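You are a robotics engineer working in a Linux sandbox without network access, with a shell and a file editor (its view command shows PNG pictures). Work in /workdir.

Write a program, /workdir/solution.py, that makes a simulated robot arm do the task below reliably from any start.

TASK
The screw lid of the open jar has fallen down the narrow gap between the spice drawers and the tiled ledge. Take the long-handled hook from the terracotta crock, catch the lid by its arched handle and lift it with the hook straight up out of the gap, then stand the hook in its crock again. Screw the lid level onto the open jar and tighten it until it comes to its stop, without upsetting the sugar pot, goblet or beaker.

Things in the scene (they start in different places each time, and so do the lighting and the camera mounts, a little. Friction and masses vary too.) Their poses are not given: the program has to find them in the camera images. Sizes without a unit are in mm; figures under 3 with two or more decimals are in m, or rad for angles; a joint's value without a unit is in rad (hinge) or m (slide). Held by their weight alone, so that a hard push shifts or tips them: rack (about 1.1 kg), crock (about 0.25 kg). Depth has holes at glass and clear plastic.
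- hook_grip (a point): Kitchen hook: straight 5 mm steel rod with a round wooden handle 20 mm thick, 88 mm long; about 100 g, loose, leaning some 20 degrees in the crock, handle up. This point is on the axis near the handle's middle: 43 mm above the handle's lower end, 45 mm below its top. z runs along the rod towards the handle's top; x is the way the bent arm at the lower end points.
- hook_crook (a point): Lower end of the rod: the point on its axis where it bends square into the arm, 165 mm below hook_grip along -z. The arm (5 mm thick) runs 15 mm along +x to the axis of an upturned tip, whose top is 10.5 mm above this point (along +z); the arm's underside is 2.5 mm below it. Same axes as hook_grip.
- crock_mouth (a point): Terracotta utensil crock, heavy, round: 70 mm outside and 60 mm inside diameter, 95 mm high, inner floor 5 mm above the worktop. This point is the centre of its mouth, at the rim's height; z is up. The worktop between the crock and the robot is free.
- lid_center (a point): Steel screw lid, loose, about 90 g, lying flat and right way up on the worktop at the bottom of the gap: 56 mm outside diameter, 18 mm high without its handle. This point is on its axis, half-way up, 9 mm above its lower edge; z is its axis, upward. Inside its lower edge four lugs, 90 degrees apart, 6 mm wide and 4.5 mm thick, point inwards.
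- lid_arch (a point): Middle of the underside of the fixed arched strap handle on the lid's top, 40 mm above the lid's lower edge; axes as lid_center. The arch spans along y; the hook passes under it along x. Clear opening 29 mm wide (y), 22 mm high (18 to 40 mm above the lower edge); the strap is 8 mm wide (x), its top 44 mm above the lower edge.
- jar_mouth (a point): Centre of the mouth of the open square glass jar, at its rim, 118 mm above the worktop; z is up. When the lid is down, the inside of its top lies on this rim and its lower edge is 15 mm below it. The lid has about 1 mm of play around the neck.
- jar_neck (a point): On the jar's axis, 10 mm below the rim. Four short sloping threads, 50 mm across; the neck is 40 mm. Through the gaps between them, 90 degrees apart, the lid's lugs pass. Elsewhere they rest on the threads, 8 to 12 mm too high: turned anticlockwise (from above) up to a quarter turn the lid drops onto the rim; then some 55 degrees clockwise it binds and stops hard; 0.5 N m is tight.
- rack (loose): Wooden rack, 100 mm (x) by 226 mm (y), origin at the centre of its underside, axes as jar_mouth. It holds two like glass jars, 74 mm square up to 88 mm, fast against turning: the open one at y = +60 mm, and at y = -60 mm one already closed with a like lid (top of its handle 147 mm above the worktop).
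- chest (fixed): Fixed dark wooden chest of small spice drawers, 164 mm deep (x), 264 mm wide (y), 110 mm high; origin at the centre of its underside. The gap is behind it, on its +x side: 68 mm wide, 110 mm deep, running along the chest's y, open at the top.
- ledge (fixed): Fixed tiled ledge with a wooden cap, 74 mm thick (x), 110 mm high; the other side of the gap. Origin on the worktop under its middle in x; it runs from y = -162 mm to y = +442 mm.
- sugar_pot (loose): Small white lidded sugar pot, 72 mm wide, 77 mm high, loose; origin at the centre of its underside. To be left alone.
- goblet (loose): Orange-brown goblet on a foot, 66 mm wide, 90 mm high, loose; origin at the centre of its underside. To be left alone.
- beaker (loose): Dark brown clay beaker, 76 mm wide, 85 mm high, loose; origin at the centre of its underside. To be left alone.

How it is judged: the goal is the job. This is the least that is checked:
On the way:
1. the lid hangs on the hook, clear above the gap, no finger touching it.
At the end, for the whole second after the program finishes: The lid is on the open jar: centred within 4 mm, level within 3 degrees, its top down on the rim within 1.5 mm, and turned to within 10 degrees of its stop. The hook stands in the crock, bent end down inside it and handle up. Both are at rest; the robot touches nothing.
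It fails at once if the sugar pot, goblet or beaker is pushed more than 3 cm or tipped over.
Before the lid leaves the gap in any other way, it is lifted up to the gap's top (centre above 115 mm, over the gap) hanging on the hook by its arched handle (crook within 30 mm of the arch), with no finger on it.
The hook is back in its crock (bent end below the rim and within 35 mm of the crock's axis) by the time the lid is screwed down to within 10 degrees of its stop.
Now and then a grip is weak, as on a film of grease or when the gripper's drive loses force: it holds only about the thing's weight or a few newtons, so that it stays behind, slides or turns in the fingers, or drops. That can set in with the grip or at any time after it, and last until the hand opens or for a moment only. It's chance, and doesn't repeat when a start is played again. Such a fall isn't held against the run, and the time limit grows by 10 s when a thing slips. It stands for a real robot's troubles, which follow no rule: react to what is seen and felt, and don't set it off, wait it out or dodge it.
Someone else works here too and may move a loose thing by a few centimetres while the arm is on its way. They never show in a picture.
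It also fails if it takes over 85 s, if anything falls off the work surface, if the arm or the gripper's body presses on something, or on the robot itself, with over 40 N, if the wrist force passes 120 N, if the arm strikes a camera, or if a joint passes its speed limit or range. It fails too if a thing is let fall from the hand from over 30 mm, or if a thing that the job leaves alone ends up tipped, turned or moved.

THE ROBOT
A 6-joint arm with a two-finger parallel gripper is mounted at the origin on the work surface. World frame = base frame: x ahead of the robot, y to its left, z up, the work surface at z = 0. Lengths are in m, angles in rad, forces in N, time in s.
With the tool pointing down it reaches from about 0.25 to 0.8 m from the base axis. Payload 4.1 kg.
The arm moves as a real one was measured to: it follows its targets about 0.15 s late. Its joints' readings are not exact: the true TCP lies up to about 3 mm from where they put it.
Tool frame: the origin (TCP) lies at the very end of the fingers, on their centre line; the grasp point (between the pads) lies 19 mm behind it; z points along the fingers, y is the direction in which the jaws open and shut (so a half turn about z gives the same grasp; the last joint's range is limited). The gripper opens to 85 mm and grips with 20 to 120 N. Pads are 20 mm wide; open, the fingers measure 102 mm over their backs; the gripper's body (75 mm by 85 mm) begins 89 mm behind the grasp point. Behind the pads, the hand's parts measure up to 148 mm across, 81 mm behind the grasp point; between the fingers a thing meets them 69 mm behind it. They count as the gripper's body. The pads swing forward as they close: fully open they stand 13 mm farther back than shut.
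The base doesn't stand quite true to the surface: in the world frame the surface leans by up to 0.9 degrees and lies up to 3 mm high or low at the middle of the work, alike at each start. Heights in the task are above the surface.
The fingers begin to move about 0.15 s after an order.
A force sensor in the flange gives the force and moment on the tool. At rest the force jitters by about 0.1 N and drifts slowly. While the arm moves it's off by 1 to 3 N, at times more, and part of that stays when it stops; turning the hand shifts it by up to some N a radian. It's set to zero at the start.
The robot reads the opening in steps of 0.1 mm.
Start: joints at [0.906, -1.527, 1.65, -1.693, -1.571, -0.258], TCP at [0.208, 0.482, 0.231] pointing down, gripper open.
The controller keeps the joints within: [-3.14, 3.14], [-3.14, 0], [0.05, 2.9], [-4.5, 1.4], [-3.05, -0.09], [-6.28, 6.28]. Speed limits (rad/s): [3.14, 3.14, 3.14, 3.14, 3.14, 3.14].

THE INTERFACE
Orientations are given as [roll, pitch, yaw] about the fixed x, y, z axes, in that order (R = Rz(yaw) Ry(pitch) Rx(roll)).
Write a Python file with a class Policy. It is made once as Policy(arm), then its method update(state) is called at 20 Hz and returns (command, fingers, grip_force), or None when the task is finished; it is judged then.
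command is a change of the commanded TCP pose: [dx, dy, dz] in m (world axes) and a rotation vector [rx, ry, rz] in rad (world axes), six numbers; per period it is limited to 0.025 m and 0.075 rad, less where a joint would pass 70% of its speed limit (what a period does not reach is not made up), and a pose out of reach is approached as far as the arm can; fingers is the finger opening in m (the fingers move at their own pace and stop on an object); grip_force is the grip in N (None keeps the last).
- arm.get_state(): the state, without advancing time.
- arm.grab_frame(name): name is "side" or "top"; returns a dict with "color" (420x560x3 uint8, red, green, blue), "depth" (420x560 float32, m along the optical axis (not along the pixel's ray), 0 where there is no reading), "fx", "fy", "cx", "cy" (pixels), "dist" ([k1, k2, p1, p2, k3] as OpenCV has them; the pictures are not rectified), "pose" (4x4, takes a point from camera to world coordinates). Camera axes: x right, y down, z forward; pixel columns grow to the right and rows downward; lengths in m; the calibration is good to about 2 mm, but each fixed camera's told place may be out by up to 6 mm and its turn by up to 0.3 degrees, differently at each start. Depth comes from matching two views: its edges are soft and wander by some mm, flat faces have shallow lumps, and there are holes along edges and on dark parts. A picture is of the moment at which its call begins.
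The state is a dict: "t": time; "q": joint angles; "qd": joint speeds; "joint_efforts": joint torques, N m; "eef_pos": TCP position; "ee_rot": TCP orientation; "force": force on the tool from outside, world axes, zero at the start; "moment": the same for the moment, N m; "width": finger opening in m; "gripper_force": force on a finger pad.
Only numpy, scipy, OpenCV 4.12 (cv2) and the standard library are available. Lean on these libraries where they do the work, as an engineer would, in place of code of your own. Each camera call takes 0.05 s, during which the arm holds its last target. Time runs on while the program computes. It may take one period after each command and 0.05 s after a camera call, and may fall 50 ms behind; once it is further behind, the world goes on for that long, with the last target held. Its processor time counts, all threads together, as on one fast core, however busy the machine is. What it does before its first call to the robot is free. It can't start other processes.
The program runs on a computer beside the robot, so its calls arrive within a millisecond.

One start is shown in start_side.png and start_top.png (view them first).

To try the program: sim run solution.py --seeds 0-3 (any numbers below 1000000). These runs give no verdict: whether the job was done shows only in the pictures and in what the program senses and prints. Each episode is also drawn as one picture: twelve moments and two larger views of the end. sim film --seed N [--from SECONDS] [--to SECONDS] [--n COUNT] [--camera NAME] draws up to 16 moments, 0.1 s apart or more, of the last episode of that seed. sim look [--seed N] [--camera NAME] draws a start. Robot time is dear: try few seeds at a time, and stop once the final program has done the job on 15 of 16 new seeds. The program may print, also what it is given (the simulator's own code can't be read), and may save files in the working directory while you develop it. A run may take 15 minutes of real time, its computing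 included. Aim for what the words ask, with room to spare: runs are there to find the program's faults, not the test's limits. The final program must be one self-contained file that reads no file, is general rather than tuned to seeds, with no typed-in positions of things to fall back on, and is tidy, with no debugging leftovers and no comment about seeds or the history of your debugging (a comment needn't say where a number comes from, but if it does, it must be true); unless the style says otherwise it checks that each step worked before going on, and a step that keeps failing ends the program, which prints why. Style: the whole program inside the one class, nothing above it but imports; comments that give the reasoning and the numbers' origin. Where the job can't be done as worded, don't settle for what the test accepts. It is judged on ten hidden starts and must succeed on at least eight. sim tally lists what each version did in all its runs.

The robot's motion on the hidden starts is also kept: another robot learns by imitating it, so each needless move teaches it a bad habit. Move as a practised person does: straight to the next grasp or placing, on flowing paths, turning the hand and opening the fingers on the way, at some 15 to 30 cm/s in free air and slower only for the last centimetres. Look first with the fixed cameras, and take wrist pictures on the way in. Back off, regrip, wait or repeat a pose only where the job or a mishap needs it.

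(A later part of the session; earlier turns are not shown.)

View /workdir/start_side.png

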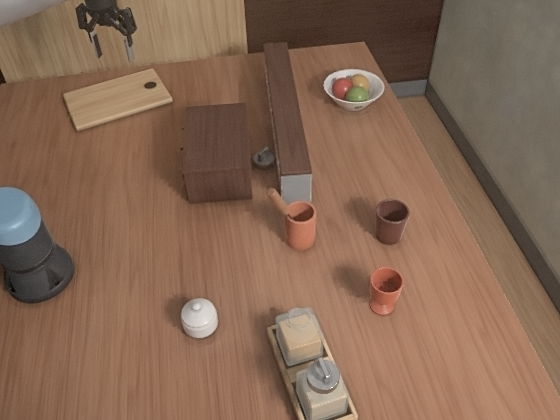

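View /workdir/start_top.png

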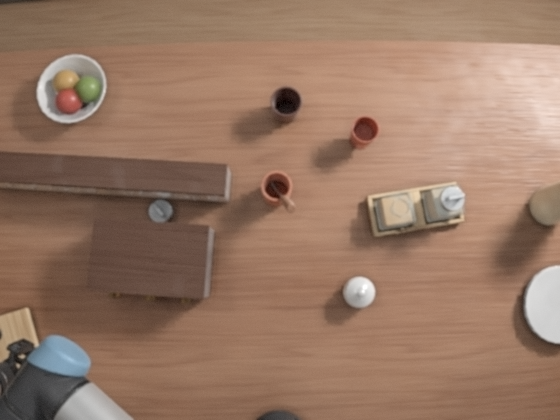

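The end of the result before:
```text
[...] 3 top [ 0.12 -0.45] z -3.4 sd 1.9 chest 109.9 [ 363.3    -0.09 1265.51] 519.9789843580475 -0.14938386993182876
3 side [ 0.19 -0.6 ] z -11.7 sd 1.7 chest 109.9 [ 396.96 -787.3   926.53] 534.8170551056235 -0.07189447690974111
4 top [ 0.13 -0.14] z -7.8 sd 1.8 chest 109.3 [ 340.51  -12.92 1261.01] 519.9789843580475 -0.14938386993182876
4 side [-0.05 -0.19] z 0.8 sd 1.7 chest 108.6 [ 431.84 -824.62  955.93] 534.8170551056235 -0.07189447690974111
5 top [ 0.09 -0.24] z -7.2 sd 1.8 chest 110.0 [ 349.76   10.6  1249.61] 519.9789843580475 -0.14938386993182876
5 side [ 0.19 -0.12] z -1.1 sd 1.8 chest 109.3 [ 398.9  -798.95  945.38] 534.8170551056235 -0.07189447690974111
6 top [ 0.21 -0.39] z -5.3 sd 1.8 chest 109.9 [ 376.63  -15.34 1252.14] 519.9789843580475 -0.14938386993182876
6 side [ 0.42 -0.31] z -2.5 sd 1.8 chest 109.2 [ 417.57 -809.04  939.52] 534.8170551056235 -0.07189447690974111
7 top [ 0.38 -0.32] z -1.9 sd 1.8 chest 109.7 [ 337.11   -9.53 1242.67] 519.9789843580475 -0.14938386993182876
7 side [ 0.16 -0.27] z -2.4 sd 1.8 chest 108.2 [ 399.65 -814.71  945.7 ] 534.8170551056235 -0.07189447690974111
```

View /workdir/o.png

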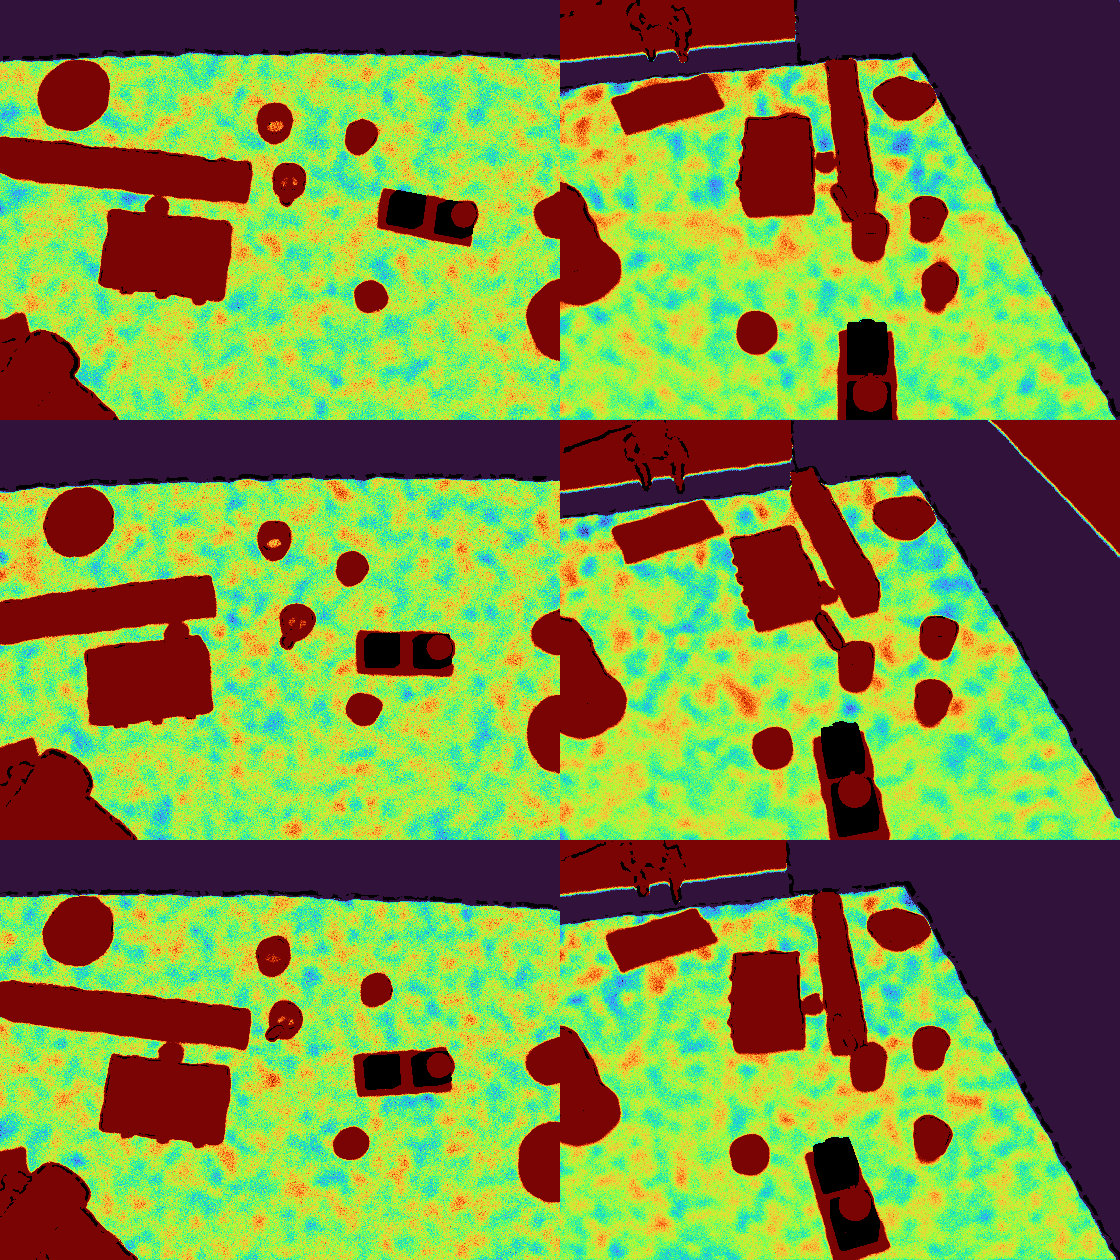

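```bash
cd /workdir; cat > v.py <<'E'
from u import *
cs=[(308,365),(290,355),(286,350),(296,360),(291,350),(295,355),(270,350),(298,355)]
ct=[(428,215),(405,232),(405,232),(421,226),(407,246),(397,226),(396,247),(426,240)]
rows=[]
for k in (0,3,5):
    d=load(k);r=[]
    for cam,c in(('side',cs[k]),('top',ct[k])):
        f=d[cam][0];h=65
        col=np.pad(f['color'][...,::-1],((0,40),(0,0),(0,0)));dep=np.pad(f['depth'],((0,40),(0,0)))
        sl=np.s_[c[1]-h:c[1]+h,c[0]-h+10:c[0]+h-10]
        a=cv2.resize(col[sl],None,fx=4,fy=4,interpolation=cv2.INTER_CUBIC)
        m=cv2.resize((dep[sl]==0).astype(np.uint8),None,fx=4,fy=4,interpolation=cv2.INTER_NEAREST)
        b=a.copy();b[(m>0)&(cv2.erode(m,np.ones((3,3)))==0)]=(0,0,255)
        r+=[a,b]
    rows.append(np.hstack(r))
cv2.imwrite('o.png',np.vstack(rows))
E
python3 v.py
```

View /workdir/o.png

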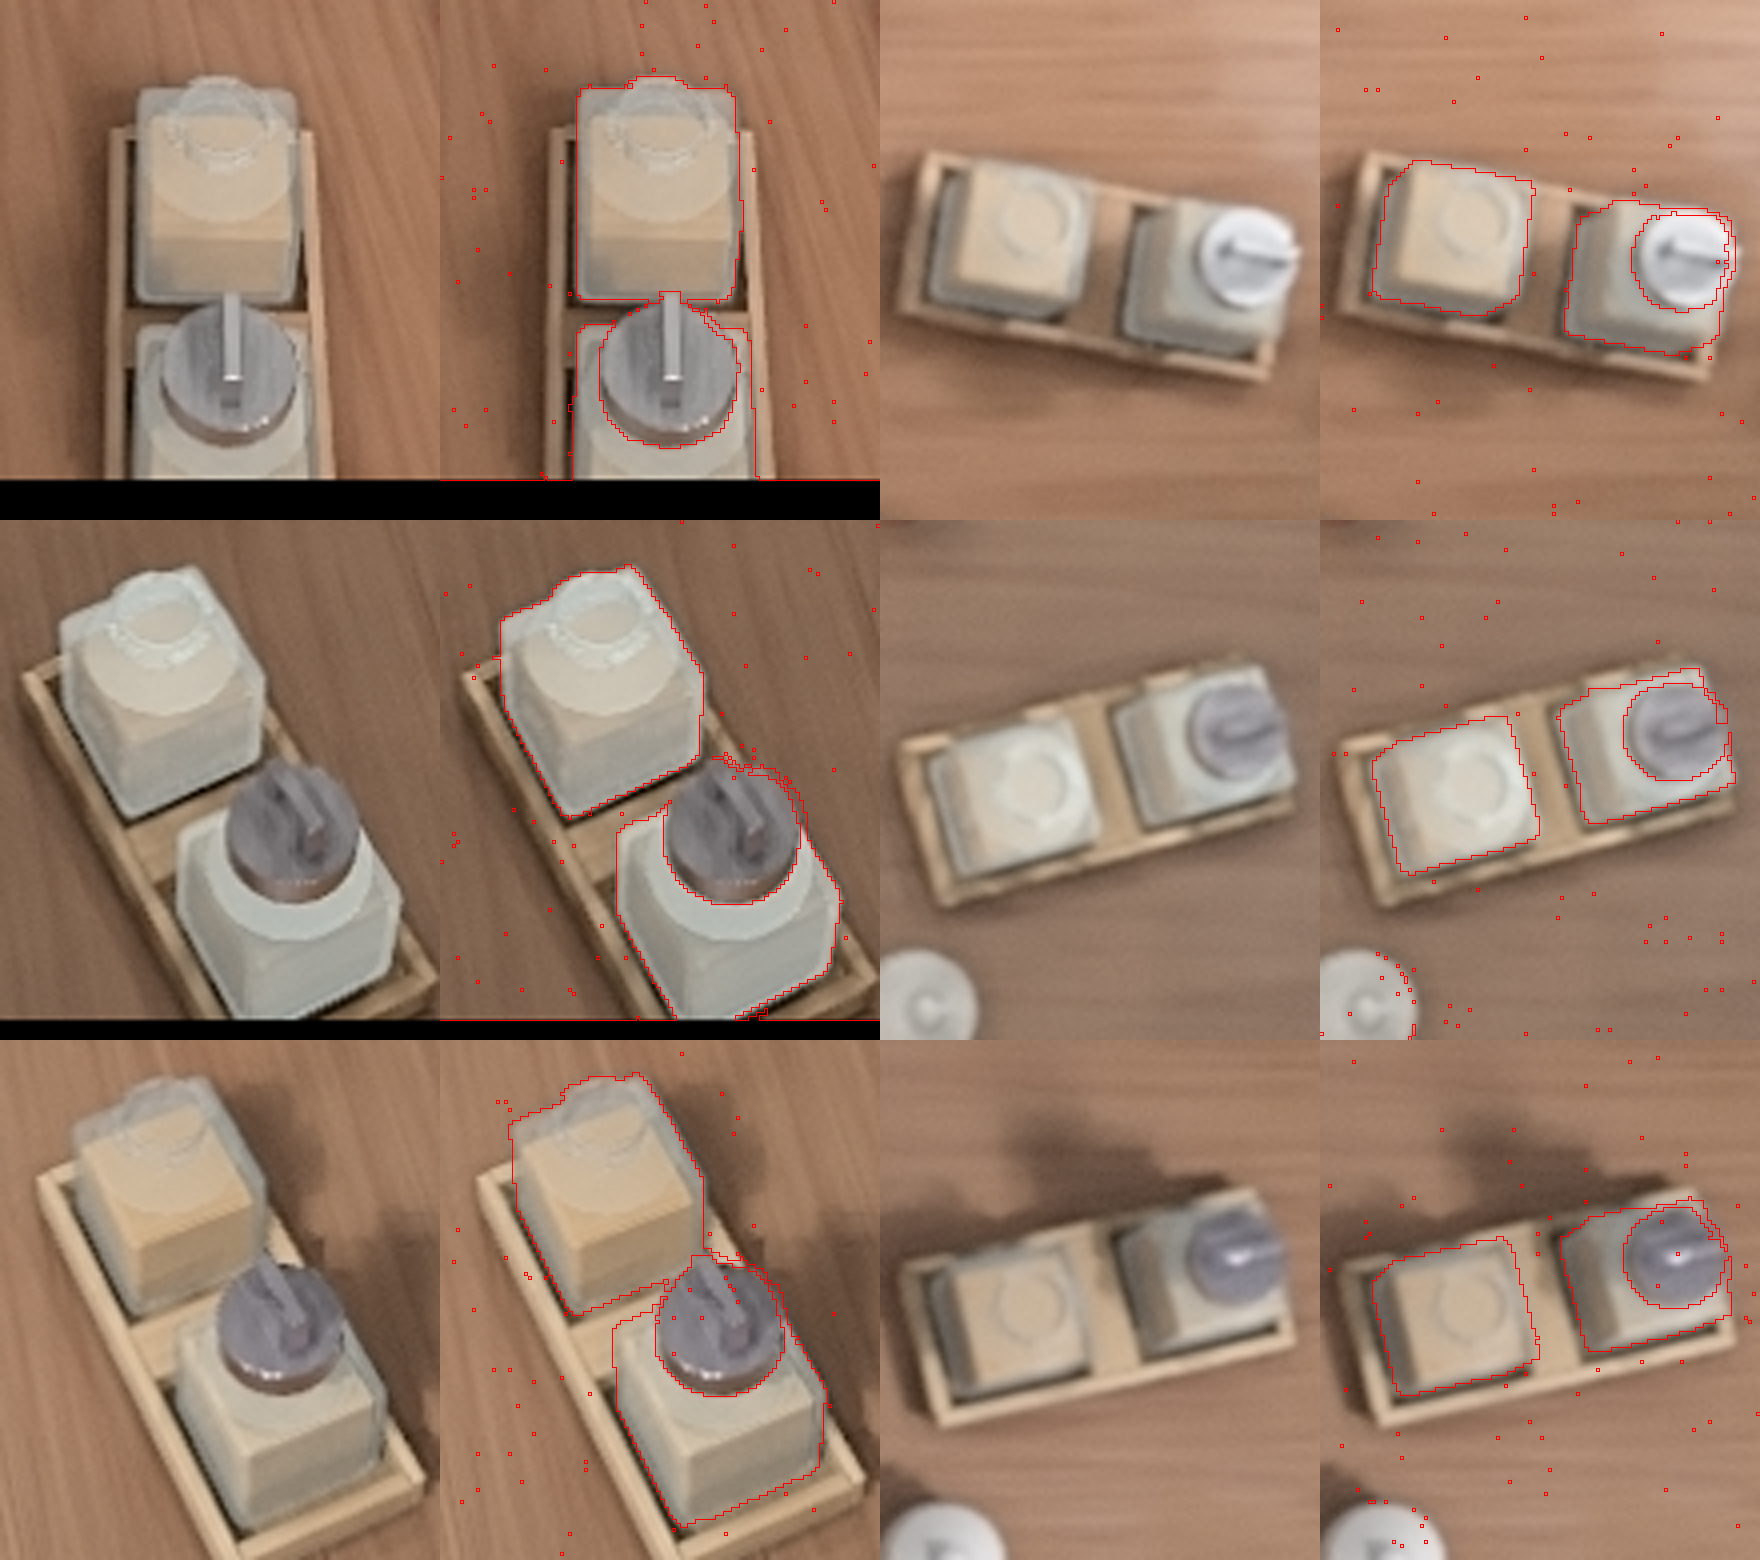

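```bash
cd /workdir; cat > v.py <<'E'
from u import *
from scipy.optimize import least_squares
from scipy.spatial.transform import Rotation as Rot
np.set_printoptions(precision=2,suppress=True,linewidth=200)
def level(f):
    Q=cloud(f).reshape(-1,3)
    m=(abs(Q[:,2])<.02)&(Q[:,0]>.2)&(Q[:,0]<.85)&(abs(Q[:,1])<.5);Q=Q[m]
    A=np.c_[Q[:,:2],np.ones(len(Q))];w=np.ones(len(Q),bool)
    for i in range(4):
        c=np.linalg.lstsq(A[w],Q[w,2],rcond=None)[0];w=abs(A@c-Q[:,2])<.008
    R=Rot.from_rotvec([-c[1],c[0],0]).as_matrix();o=np.array([.5,0,c[2]+.5*c[0]])
    T=np.eye(4);T[:3,:3]=R;T[:3,3]=np.array([.5,0,0])-R@o
    g=dict(f);g['pose']=T@f['pose'];return g
def ideal(f,P):
    C=(P-f['pose'][:3,3])@f['pose'][:3,:3];return C[:,:2]/C[:,2:]*f['fx']
def sd(pts,poly):
    h=poly[cv2.convexHull(poly.astype(np.float32),returnPoints=False)[:,0]]
    e=np.roll(h,-1,0)-h;n=np.c_[e[:,1],-e[:,0]];n/=np.linalg.norm(n,axis=1)[:,None]
    return (pts@n.T-(n*h).sum(1)).max(1)
a=np.linspace(0,2*np.pi,32,endpoint=False)
def cyl(r,z0,z1): return np.vstack([np.c_[r*np.cos(a),r*np.sin(a),0*a+z] for z in(z0,z1)])
def box(h,z0,z1): return np.array([[x,y,z] for x in(-h,h) for y in(-h,h) for z in(z0,z1)])
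def edges(f,c):
    m=(f['depth']==0).astype(np.uint8)
    m=cv2.morphologyEx(m,cv2.MORPH_OPEN,np.ones((3,3)))
    v,u=np.nonzero(m[:,1:]!=m[:,:-1]);p=np.c_[u+.5,v]
    v,u=np.nonzero(m[1:]!=m[:-1]);p=np.r_[p,np.c_[u,v+.5]]
    p=p[np.linalg.norm(p-c,axis=1)<75]
    return cv2.undistortPoints(p[:,None],K(f),f['dist'])[:,0]*f['fx']
def res(x,f,pts,parts=False):
    R=Rot.from_rotvec([0,0,x[2]]).as_matrix();o=np.array([x[0],x[1],0])
    h,zb,zt,rl=x[3:7] if len(x)>3 else (.037,.008,.088,.028)
    S=[box(h,zb,zt),cyl(.02,.09,.118),cyl(.025,.104,.11),box(h,zb,zt)-[0,.12,0],cyl(rl,.103,.121)-[0,.12,0]]
    D=np.array([sd(pts,ideal(f,s@R.T+o)) for s in S])
    return np.maximum(D[:4].min(0),-D[4])
cs=[(308,365),(290,355),(286,350),(296,360),(291,350),(295,355),(270,350),(298,355)]
ct=[(428,215),(405,232),(405,232),(421,226),(407,246),(397,226),(396,247),(426,240)]
if __name__=='__main__':
  ims=[]
  for k in range(8):
    d=load(k);x=None
    for cam,c in(('top',ct[k]),('side',cs[k])):
        f=level(d[cam][0]);pts=edges(f,c)
        if x is None:
            P=cloud(f);m=(abs(P[...,2]-.125)<.012)&(P[...,1]<-.2)&(P[...,1]>-.52)&(P[...,0]>.3);l=np.median(P[m],0)
            x=min((least_squares(res,[l[0]-.12*np.sin(t),l[1]+.12*np.cos(t),t],args=(f,pts),loss='cauchy',f_scale=2,x_scale=[1,1,10]) for t in(-.2,0,.2)),key=lambda r:r.cost).x
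        x=least_squares(res,x,args=(f,pts),loss='cauchy',f_scale=2,x_scale=[1,1,10]).x
        x=least_squares(res,x,args=(f,pts),loss='cauchy',f_scale=.5,x_scale=[1,1,10]).x
        r=least_squares(res,np.r_[x,.037,.008,.088,.028],args=(f,pts),loss='cauchy',f_scale=.5,x_scale=[1,1,10,1,1,1,1])
        print(k,cam,x*[1e3,1e3,57.3],r.x*[1e3,1e3,57.3,1e3,1e3,1e3,1e3],np.median(abs(r.fun)).round(2),(abs(res(x,f,pts))<.7).mean().round(2))
        im=np.zeros((450,450,3),np.uint8);e=res(x,f,pts)
        for p,q in zip((pts-pts.mean(0))*3.3+225,cm(e[None],-2,2)[0]): cv2.circle(im,tuple(p.astype(int).tolist()),2,q.tolist(),-1)
        ims.append(im)
  cv2.imwrite('o.png',np.vstack([np.hstack(ims[i:i+4]) for i in(0,4,8,12)]))
E
cp v.py rk.py; python3 v.py
```

View /workdir/o.png

```text
0 top [ 567.71 -308.85   -9.89] [ 571.01 -309.54  -11.59   35.12    2.9    81.7    28.38] 0.25 0.59
0 side [ 563.5  -306.38  -11.16] [ 563.48 -306.55  -11.06   36.86   18.56   83.19   27.94] 0.22 0.74
1 top [ 511.31 -240.62   -1.99] [ 512.02 -240.03   -2.39   35.83    7.34   84.6    27.46] 0.29 0.7
1 side [ 515.7  -249.74   -1.69] [ 515.61 -250.63   -1.61   36.52   17.08   83.27   27.43] 0.31 0.6
2 top [ 522.43 -258.52    4.35] [ 522.79 -257.52    4.04   36.18   10.81   84.43   27.68] 0.3 0.76
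2 side [ 524.94 -250.02    4.48] [ 524.6  -251.39    4.65   36.21   11.28   83.64   28.17] 0.29 0.61
3 top [ 508.14 -271.5    15.56] [ 507.55 -269.66   15.42   36.6    20.4    84.95   27.21] 0.27 0.66
3 side [ 508.94 -259.71   15.63] [ 508.24 -262.61   15.91   35.62   11.3    85.95   28.33] 0.24 0.45
4 top [ 524.95 -244.86   -5.1 ] [ 525.1  -243.6    -5.05   35.33    8.26   87.67   28.31] 0.29 0.6
4 side [ 521.82 -249.82   -4.33] [ 521.79 -250.95   -4.28   36.65   14.93   82.85   27.4 ] 0.3 0.69
5 top [ 509.62 -234.82   11.78] [ 509.75 -234.49   11.6    36.48   10.48   83.78   27.88] 0.23 0.82
5 side [ 508.67 -228.38   11.85] [ 507.43 -230.8    12.14   35.62   11.41   85.7    27.55] 0.27 0.48
6 top [ 479.96 -234.89    9.75] [ 480.18 -234.7     9.69   37.21   13.74   80.19   27.93] 0.25 0.85
6 side [ 485.79 -223.79    8.64] [ 484.55 -226.07    9.65   35.3    10.95   85.84   27.89] 0.26 0.43
7 top [ 509.47 -276.36    1.59] [ 509.33 -276.15    2.05   35.68    6.03   85.04   28.26] 0.29 0.62
7 side [ 505.1  -270.53    1.97] [ 504.61 -270.79    2.19   36.21   14.11   84.55   27.88] 0.32 0.56
```

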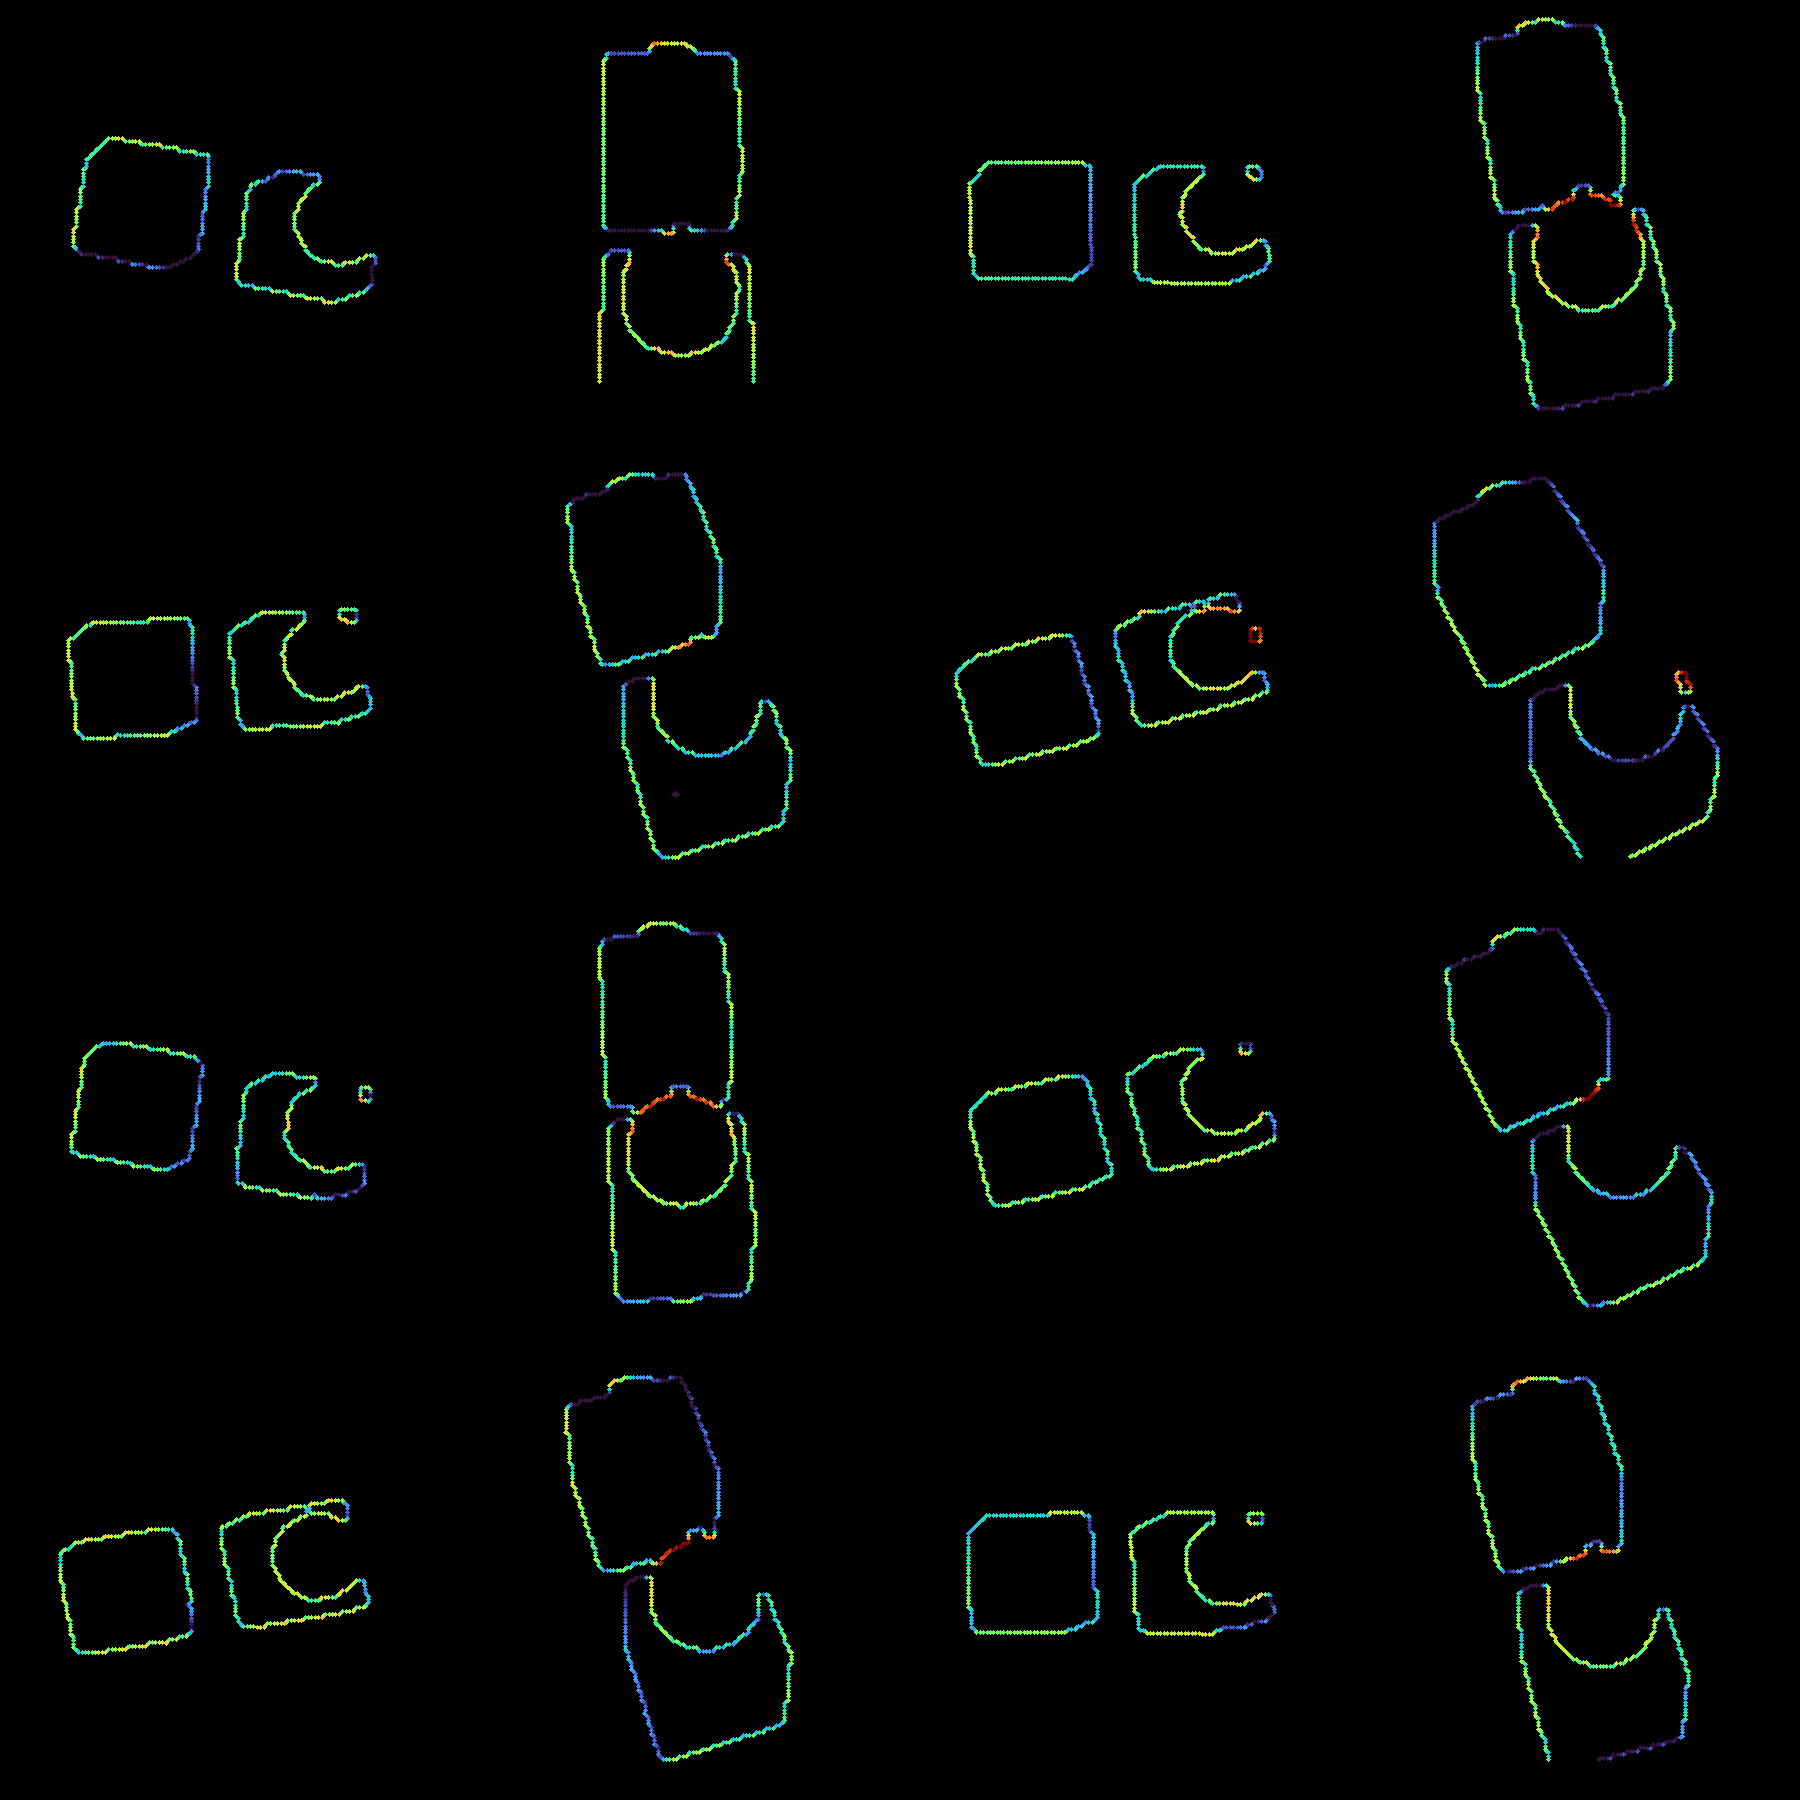

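```bash
cd /workdir; cat > e1.py <<'E'
import pickle, os
from types import SimpleNamespace
import cv2
import numpy as np
from scipy.optimize import least_squares
from scipy.spatial.transform import Rotation as Rot

class Policy:
    UP=np.array([0,0,1.])
    def __init__(self, arm):
        self.arm=arm; self.job=self.do_job(); self.moves=[]; self.opening=.085; self.grip=60.
        self.rays={}; self.pose={}; self.cmd=None; self.log=[]; self.frames=[]
        self.frame_R=Rot.identity(); self.frame_p=np.zeros(3)
    def update(self,state):
        self.sense(state)
        self.log.append(dict(state,cmd=self.cmd))
        try: next(self.job)
        except StopIteration:
            pickle.dump(dict(log=self.log,frames=self.frames,pose=self.pose,R=self.frame_R,p=self.frame_p),open('/workdir/data/e1_%02d.pkl'%len([f for f in os.listdir('/workdir/data') if f.startswith('e1')]),'wb'))
            return None
        return self.step(),self.opening,self.grip
    def sense(self,s):
        back=self.frame_R.inv()
        self.t=s['t'];self.p=back.apply(s['eef_pos']-self.frame_p);self.R=back*Rot.from_euler('xyz',s['ee_rot'])
        self.force=back.apply(s['force']);self.width=s['width']
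    def go(self,p,R=None,T=None):
        R=self.goal[1] if R is None else R
        dp=p-self.goal[0];w=(R*self.goal[1].inv()).as_rotvec()
        T=T or max(.4,1.875*np.linalg.norm(dp)/.3,1.875*np.linalg.norm(w)/1.3)
        self.moves.append(SimpleNamespace(dp=dp,w=w,T=T,u=0.));self.goal=(np.array(p),R)
    def step(self):
        p,R=self.goal
        for m in self.moves[::-1]:
            m.u=min(1,m.u+.05/m.T);left=1-m.u**3*(10-15*m.u+6*m.u**2)
            p=p-left*m.dp
        R=self.goal[1]
        for m in self.moves[::-1]: R=Rot.from_rotvec(-m.w)*R
        for m in self.moves: R=Rot.from_rotvec(m.w*m.u**3*(10-15*m.u+6*m.u**2))*R
        while self.moves and self.moves[0].u>=1:self.moves.pop(0)
        d=np.r_[self.frame_R.apply(p-self.cmd[0]),self.frame_R.apply((R*self.cmd[1].inv()).as_rotvec())]
        self.cmd=(p,R);return d
    def until(self,u=1.):
        m=self.moves[-1]
        while m.u<u: yield
    def wait(self,T):
        t=self.t
        while self.t<t+T-1e-6: yield
    def look(self,name):
        s=self.arm.get_state();f=self.arm.grab_frame(name);self.frames.append((name,s,f))
        K=np.array([[f['fx'],0,f['cx']],[0,f['fy'],f['cy']],[0,0,1]])
        if name not in self.rays:
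            m=cv2.initInverseRectificationMap(K,f['dist'],None,np.eye(3),f['depth'].shape[::-1],cv2.CV_32FC2)[0]
            self.rays[name]=np.dstack([m,np.ones_like(f['depth'])]);self.pose[name]=f['pose']
        return SimpleNamespace(name=name,color=f['color'],depth=f['depth'],K=K,dist=f['dist'])
    def cloud(self,v):
        d=cv2.medianBlur(v.depth,3);k=np.ones((3,3))
        ok=(cv2.dilate(d,k)-cv2.erode(d,k)<.015)&(d>0)
        P=cv2.transform(self.rays[v.name]*d[...,None],self.pose[v.name][:3].astype(np.float32))
        return P,ok
    def level(self,views):
        planes=[]
        for v in views:
            P,ok=self.cloud(v);Q=P[::4,::4][ok[::4,::4]].astype(float)
            Q=Q[(abs(Q[:,2])<.025)&(np.hypot(Q[:,0],Q[:,1])<.9)&(Q[:,0]>.15)]
            keep=np.ones(len(Q),bool)
            for _ in range(4):
                c=Q[keep].mean(0);n=np.linalg.eigh(np.cov(Q[keep].T))[1][:,0];n*=np.sign(n[2]);keep=abs((Q-c)@n)<.005
            planes.append((c,n))
        nm=np.mean([n for c,n in planes],0);nm/=np.linalg.norm(nm)
        self.frame_R=Rot.from_rotvec(np.cross(self.UP,nm));hs=[]
        for v,(c,n) in zip(views,planes):
            T=self.pose[v.name].copy();h=(T[:3,3]-c)@n
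            T[:3,:3]=(self.frame_R.inv()*Rot.from_rotvec(np.cross(n,nm))).as_matrix()@T[:3,:3]
            T[:3,3]=self.frame_R.inv().apply(T[:3,3]);hs.append(T[2,3]-h);T[2,3]=h;self.pose[v.name]=T
        self.frame_p=nm*np.mean(hs)
    def fit_crock(self,Q,c):
        Q=Q[(Q[:,2]>.025)&(Q[:,2]<.1)]
        for r in(.06,.045):
            q=Q[np.linalg.norm(Q[:,:2]-c,axis=1)<r,:2]
            c=least_squares(lambda x:np.linalg.norm(q-x,axis=1)-.0325,c,loss='cauchy',f_scale=.004).x
        return c
    def fit_handle(self,Q,top):
        q=Q[(Q[:,2]>.125)&(Q[:,2]<.215)&(np.linalg.norm(Q[:,:2]-top[:2],axis=1)<.05)]
        return q
    def do_job(self):
        top,side=self.look('top'),self.look('side');self.level([top,side])
        self.sense(self.arm.get_state());self.cmd=self.goal=(self.p,self.R)
        P,ok=self.cloud(top)
        n,lab=cv2.connectedComponents((P[...,2]>.16).astype(np.uint8)&(top.depth>0))
        best=None
        for i in range(1,n):
            q=P[(lab==i)&ok]
            if len(q)>8 and q[:,2].max()<.225 and np.ptp(q[:,:2],axis=0).max()<.06 and .25<np.hypot(*q[0,:2])<.8 and (best is None or len(q)>len(best)):best=q
        tip=np.median(best,0)
        Qs=[P[ok].astype(float)];P,ok=self.cloud(side);Qs.append(P[ok].astype(float))
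        Qs=[Q[np.linalg.norm(Q[:,:2]-tip[:2],axis=1)<.13] for Q in Qs]
        q=self.fit_handle(Qs[1],tip);a=np.linalg.eigh(np.cov(q.T))[1][:,2];a*=np.sign(a[2])
        q0=Qs[0][(Qs[0][:,2]>.04)&(Qs[0][:,2]<.1)]
        az=np.arange(0,6.28,.2);C=tip[:2]-.06*np.c_[np.cos(az),np.sin(az)]
        c=C[np.argmax([(abs(np.linalg.norm(q0[:,:2]-c,axis=1)-.0325)<.008).sum() for c in C])]
        cs=[self.fit_crock(Q,c) for Q in Qs];c=np.mean(cs,0)
        for nm,Q,ci in zip(('top','side'),Qs,cs):
            Q[:,:2]+=c-ci;self.pose[nm][:2,3]+=c-ci
        q=np.vstack([self.fit_handle(Q,tip) for Q in Qs])
        def line(x):
            rim=np.r_[c+.0273*np.array([np.cos(x[0]),np.sin(x[0])]),.095];a=np.r_[x[1:],1];return rim,a/np.linalg.norm(a)
        def res(x):
            rim,a=line(x);return np.linalg.norm(np.cross(q-rim,a),axis=1)-.009
        az=np.arctan2(*(tip[:2]-c)[::-1])
        r=least_squares(res,[az,.4*np.cos(az),.4*np.sin(az)],loss='cauchy',f_scale=.003);rim,a=line(r.x)
        crook=rim-a*(.095-.0075)/a[2]
        print('crock',cs,'az',np.degrees(r.x[0]),np.degrees(np.arctan2(a[1],a[0])),'lean',np.degrees(np.arccos(a[2])),'crook',crook[:2]-c,'top',np.percentile((q-crook)@a,98),np.std(r.fun),len(q),self.frame_p,self.t)
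        y=np.cross(self.UP,a);y/=np.linalg.norm(y)
        if y@self.R.apply([0,1,0])<0:y=-y
        R=Rot.from_matrix(np.c_[np.cross(y,-a),y,-a]);tcp=crook+a*.146
        self.opening=.06
        self.go(tcp+a*.13,R)
        for u in(.3,.5,.7,.8):
            yield from self.until(u);self.look('side');self.look('top')
        self.go(tcp,T=1.2)
        for u in(.3,.5,1):
            yield from self.until(u);self.look('side');self.look('top')
        yield from self.wait(.2)
        self.opening=0;yield from self.wait(1);print(self.width);self.look('side')
        self.go(np.r_[c,.11]+a*.146,T=1.);yield from self.until(.7)
        R=Rot.from_rotvec(np.cross(a,self.UP)/np.hypot(*a[:2])*np.arccos(a[2]))*R
        self.go(np.r_[c[0]-.02,c[1]+.03,.16+.146],R,T=1.2)
        for u in(.2,.4,.6,.8,1):
            yield from self.until(u);self.look('side');self.look('top')
        self.go(np.r_[.56,.2,.15+.146],T=1.2)
        for u in(.4,.6,.8,1):
            yield from self.until(u);self.look('side')
        for k in range(8):
            yield from self.wait(.3);self.look('side')
            self.go(self.goal[0],Rot.from_rotvec([0,0,np.pi/4])*self.goal[1]);yield from self.until()
        yield from self.wait(.5)
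E
sim run e1.py --seeds 0,7 ; ls pics
```

```text
seed 0: ran (23.96 s, 0.06 s of it while the program computed)
  peaks (forces smoothed over 0.04 s; joint_speed as a share of its limit): {'wrist_N': 4.31, 'joint_speed': 0.39}
  printed:
    crock [array([ 0.6315342 , -0.03133849]), array([ 0.63108348, -0.03626646])] az 160.5428499990583 179.5446693998525 lean 24.55899822169595 crook [0.01424273 0.00877592] top 0.20922934176168934 0.0018883097648419993 151 [ 1.69285993e-06 -1.63883123e-05 -5.06933956e-03] 0.1
    0.018209000000000003
seed 7: ran (24.3 s)
  peaks (forces smoothed over 0.04 s; joint_speed as a share of its limit): {'wrist_N': 2.88, 'joint_speed': 0.39}
  printed:
    crock [array([ 0.63734869, -0.01555614]), array([ 0.63831708, -0.01374848])] az -150.95745626185723 -119.76215771276006 lean 23.084785339514298 crook [-0.00535429  0.01912204] top 0.20789828620094797 0.0018518039815179912 92 [ 2.38595216e-05 -2.37060534e-05 -4.83379205e-03] 0.1
    0.018209000000000003
seed 0 drawn, picture: /workdir/pics/film_10_0.png
seed 7 drawn, picture: /workdir/pics/film_10_7.png
2 run
film_10_0.png
film_10_7.png
```

View /workdir/pics/film_10_0.png

```bash
cd /workdir; sim film --seed 0 --camera xyz; cat > v.py <<'E'
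from u import *
from scipy.spatial.transform import Rotation as Rot
rows=[]
for k in (0,1):
    d=pickle.load(open('data/e1_%02d.pkl'%k,'rb'))
    fr=[x for x in d['frames'] if x[0]=='side'][-15:]
    r1=[];r2=[]
    for n,s,f in fr:
        R=Rot.from_euler('xyz',s['ee_rot']);c=proj(f,s['eef_pos']+R.apply([0,0,.135]))[0].astype(int)
        sl=np.s_[c[1]-20:c[1]+20,c[0]-15:c[0]+15]
        r1.append(cv2.resize(f['color'][sl][...,::-1],None,fx=7.5,fy=7.5,interpolation=cv2.INTER_CUBIC));r2.append(cv2.resize(cm(cloud(f)[sl][...,2],0,.22),None,fx=7.5,fy=7.5,interpolation=0))
    rows+=[np.hstack(r1[:8]),np.hstack(r1[7:]),np.hstack(r2[7:])]
cv2.imwrite('o.png',np.vstack(rows))
E
python3 v.py
```

View /workdir/o.png

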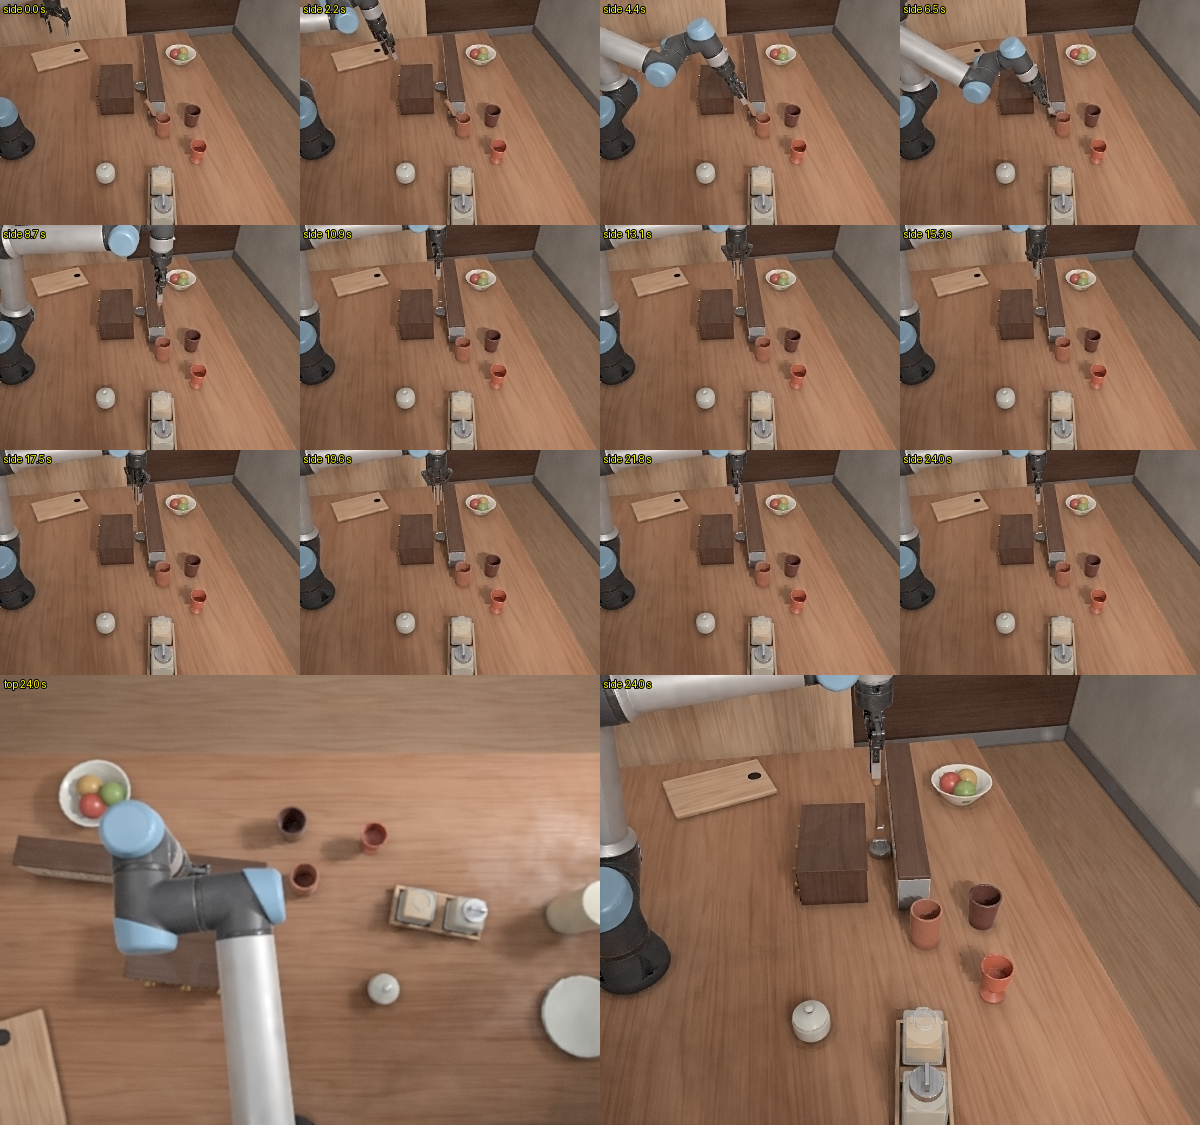

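```text
refused: cameras: side, top
```

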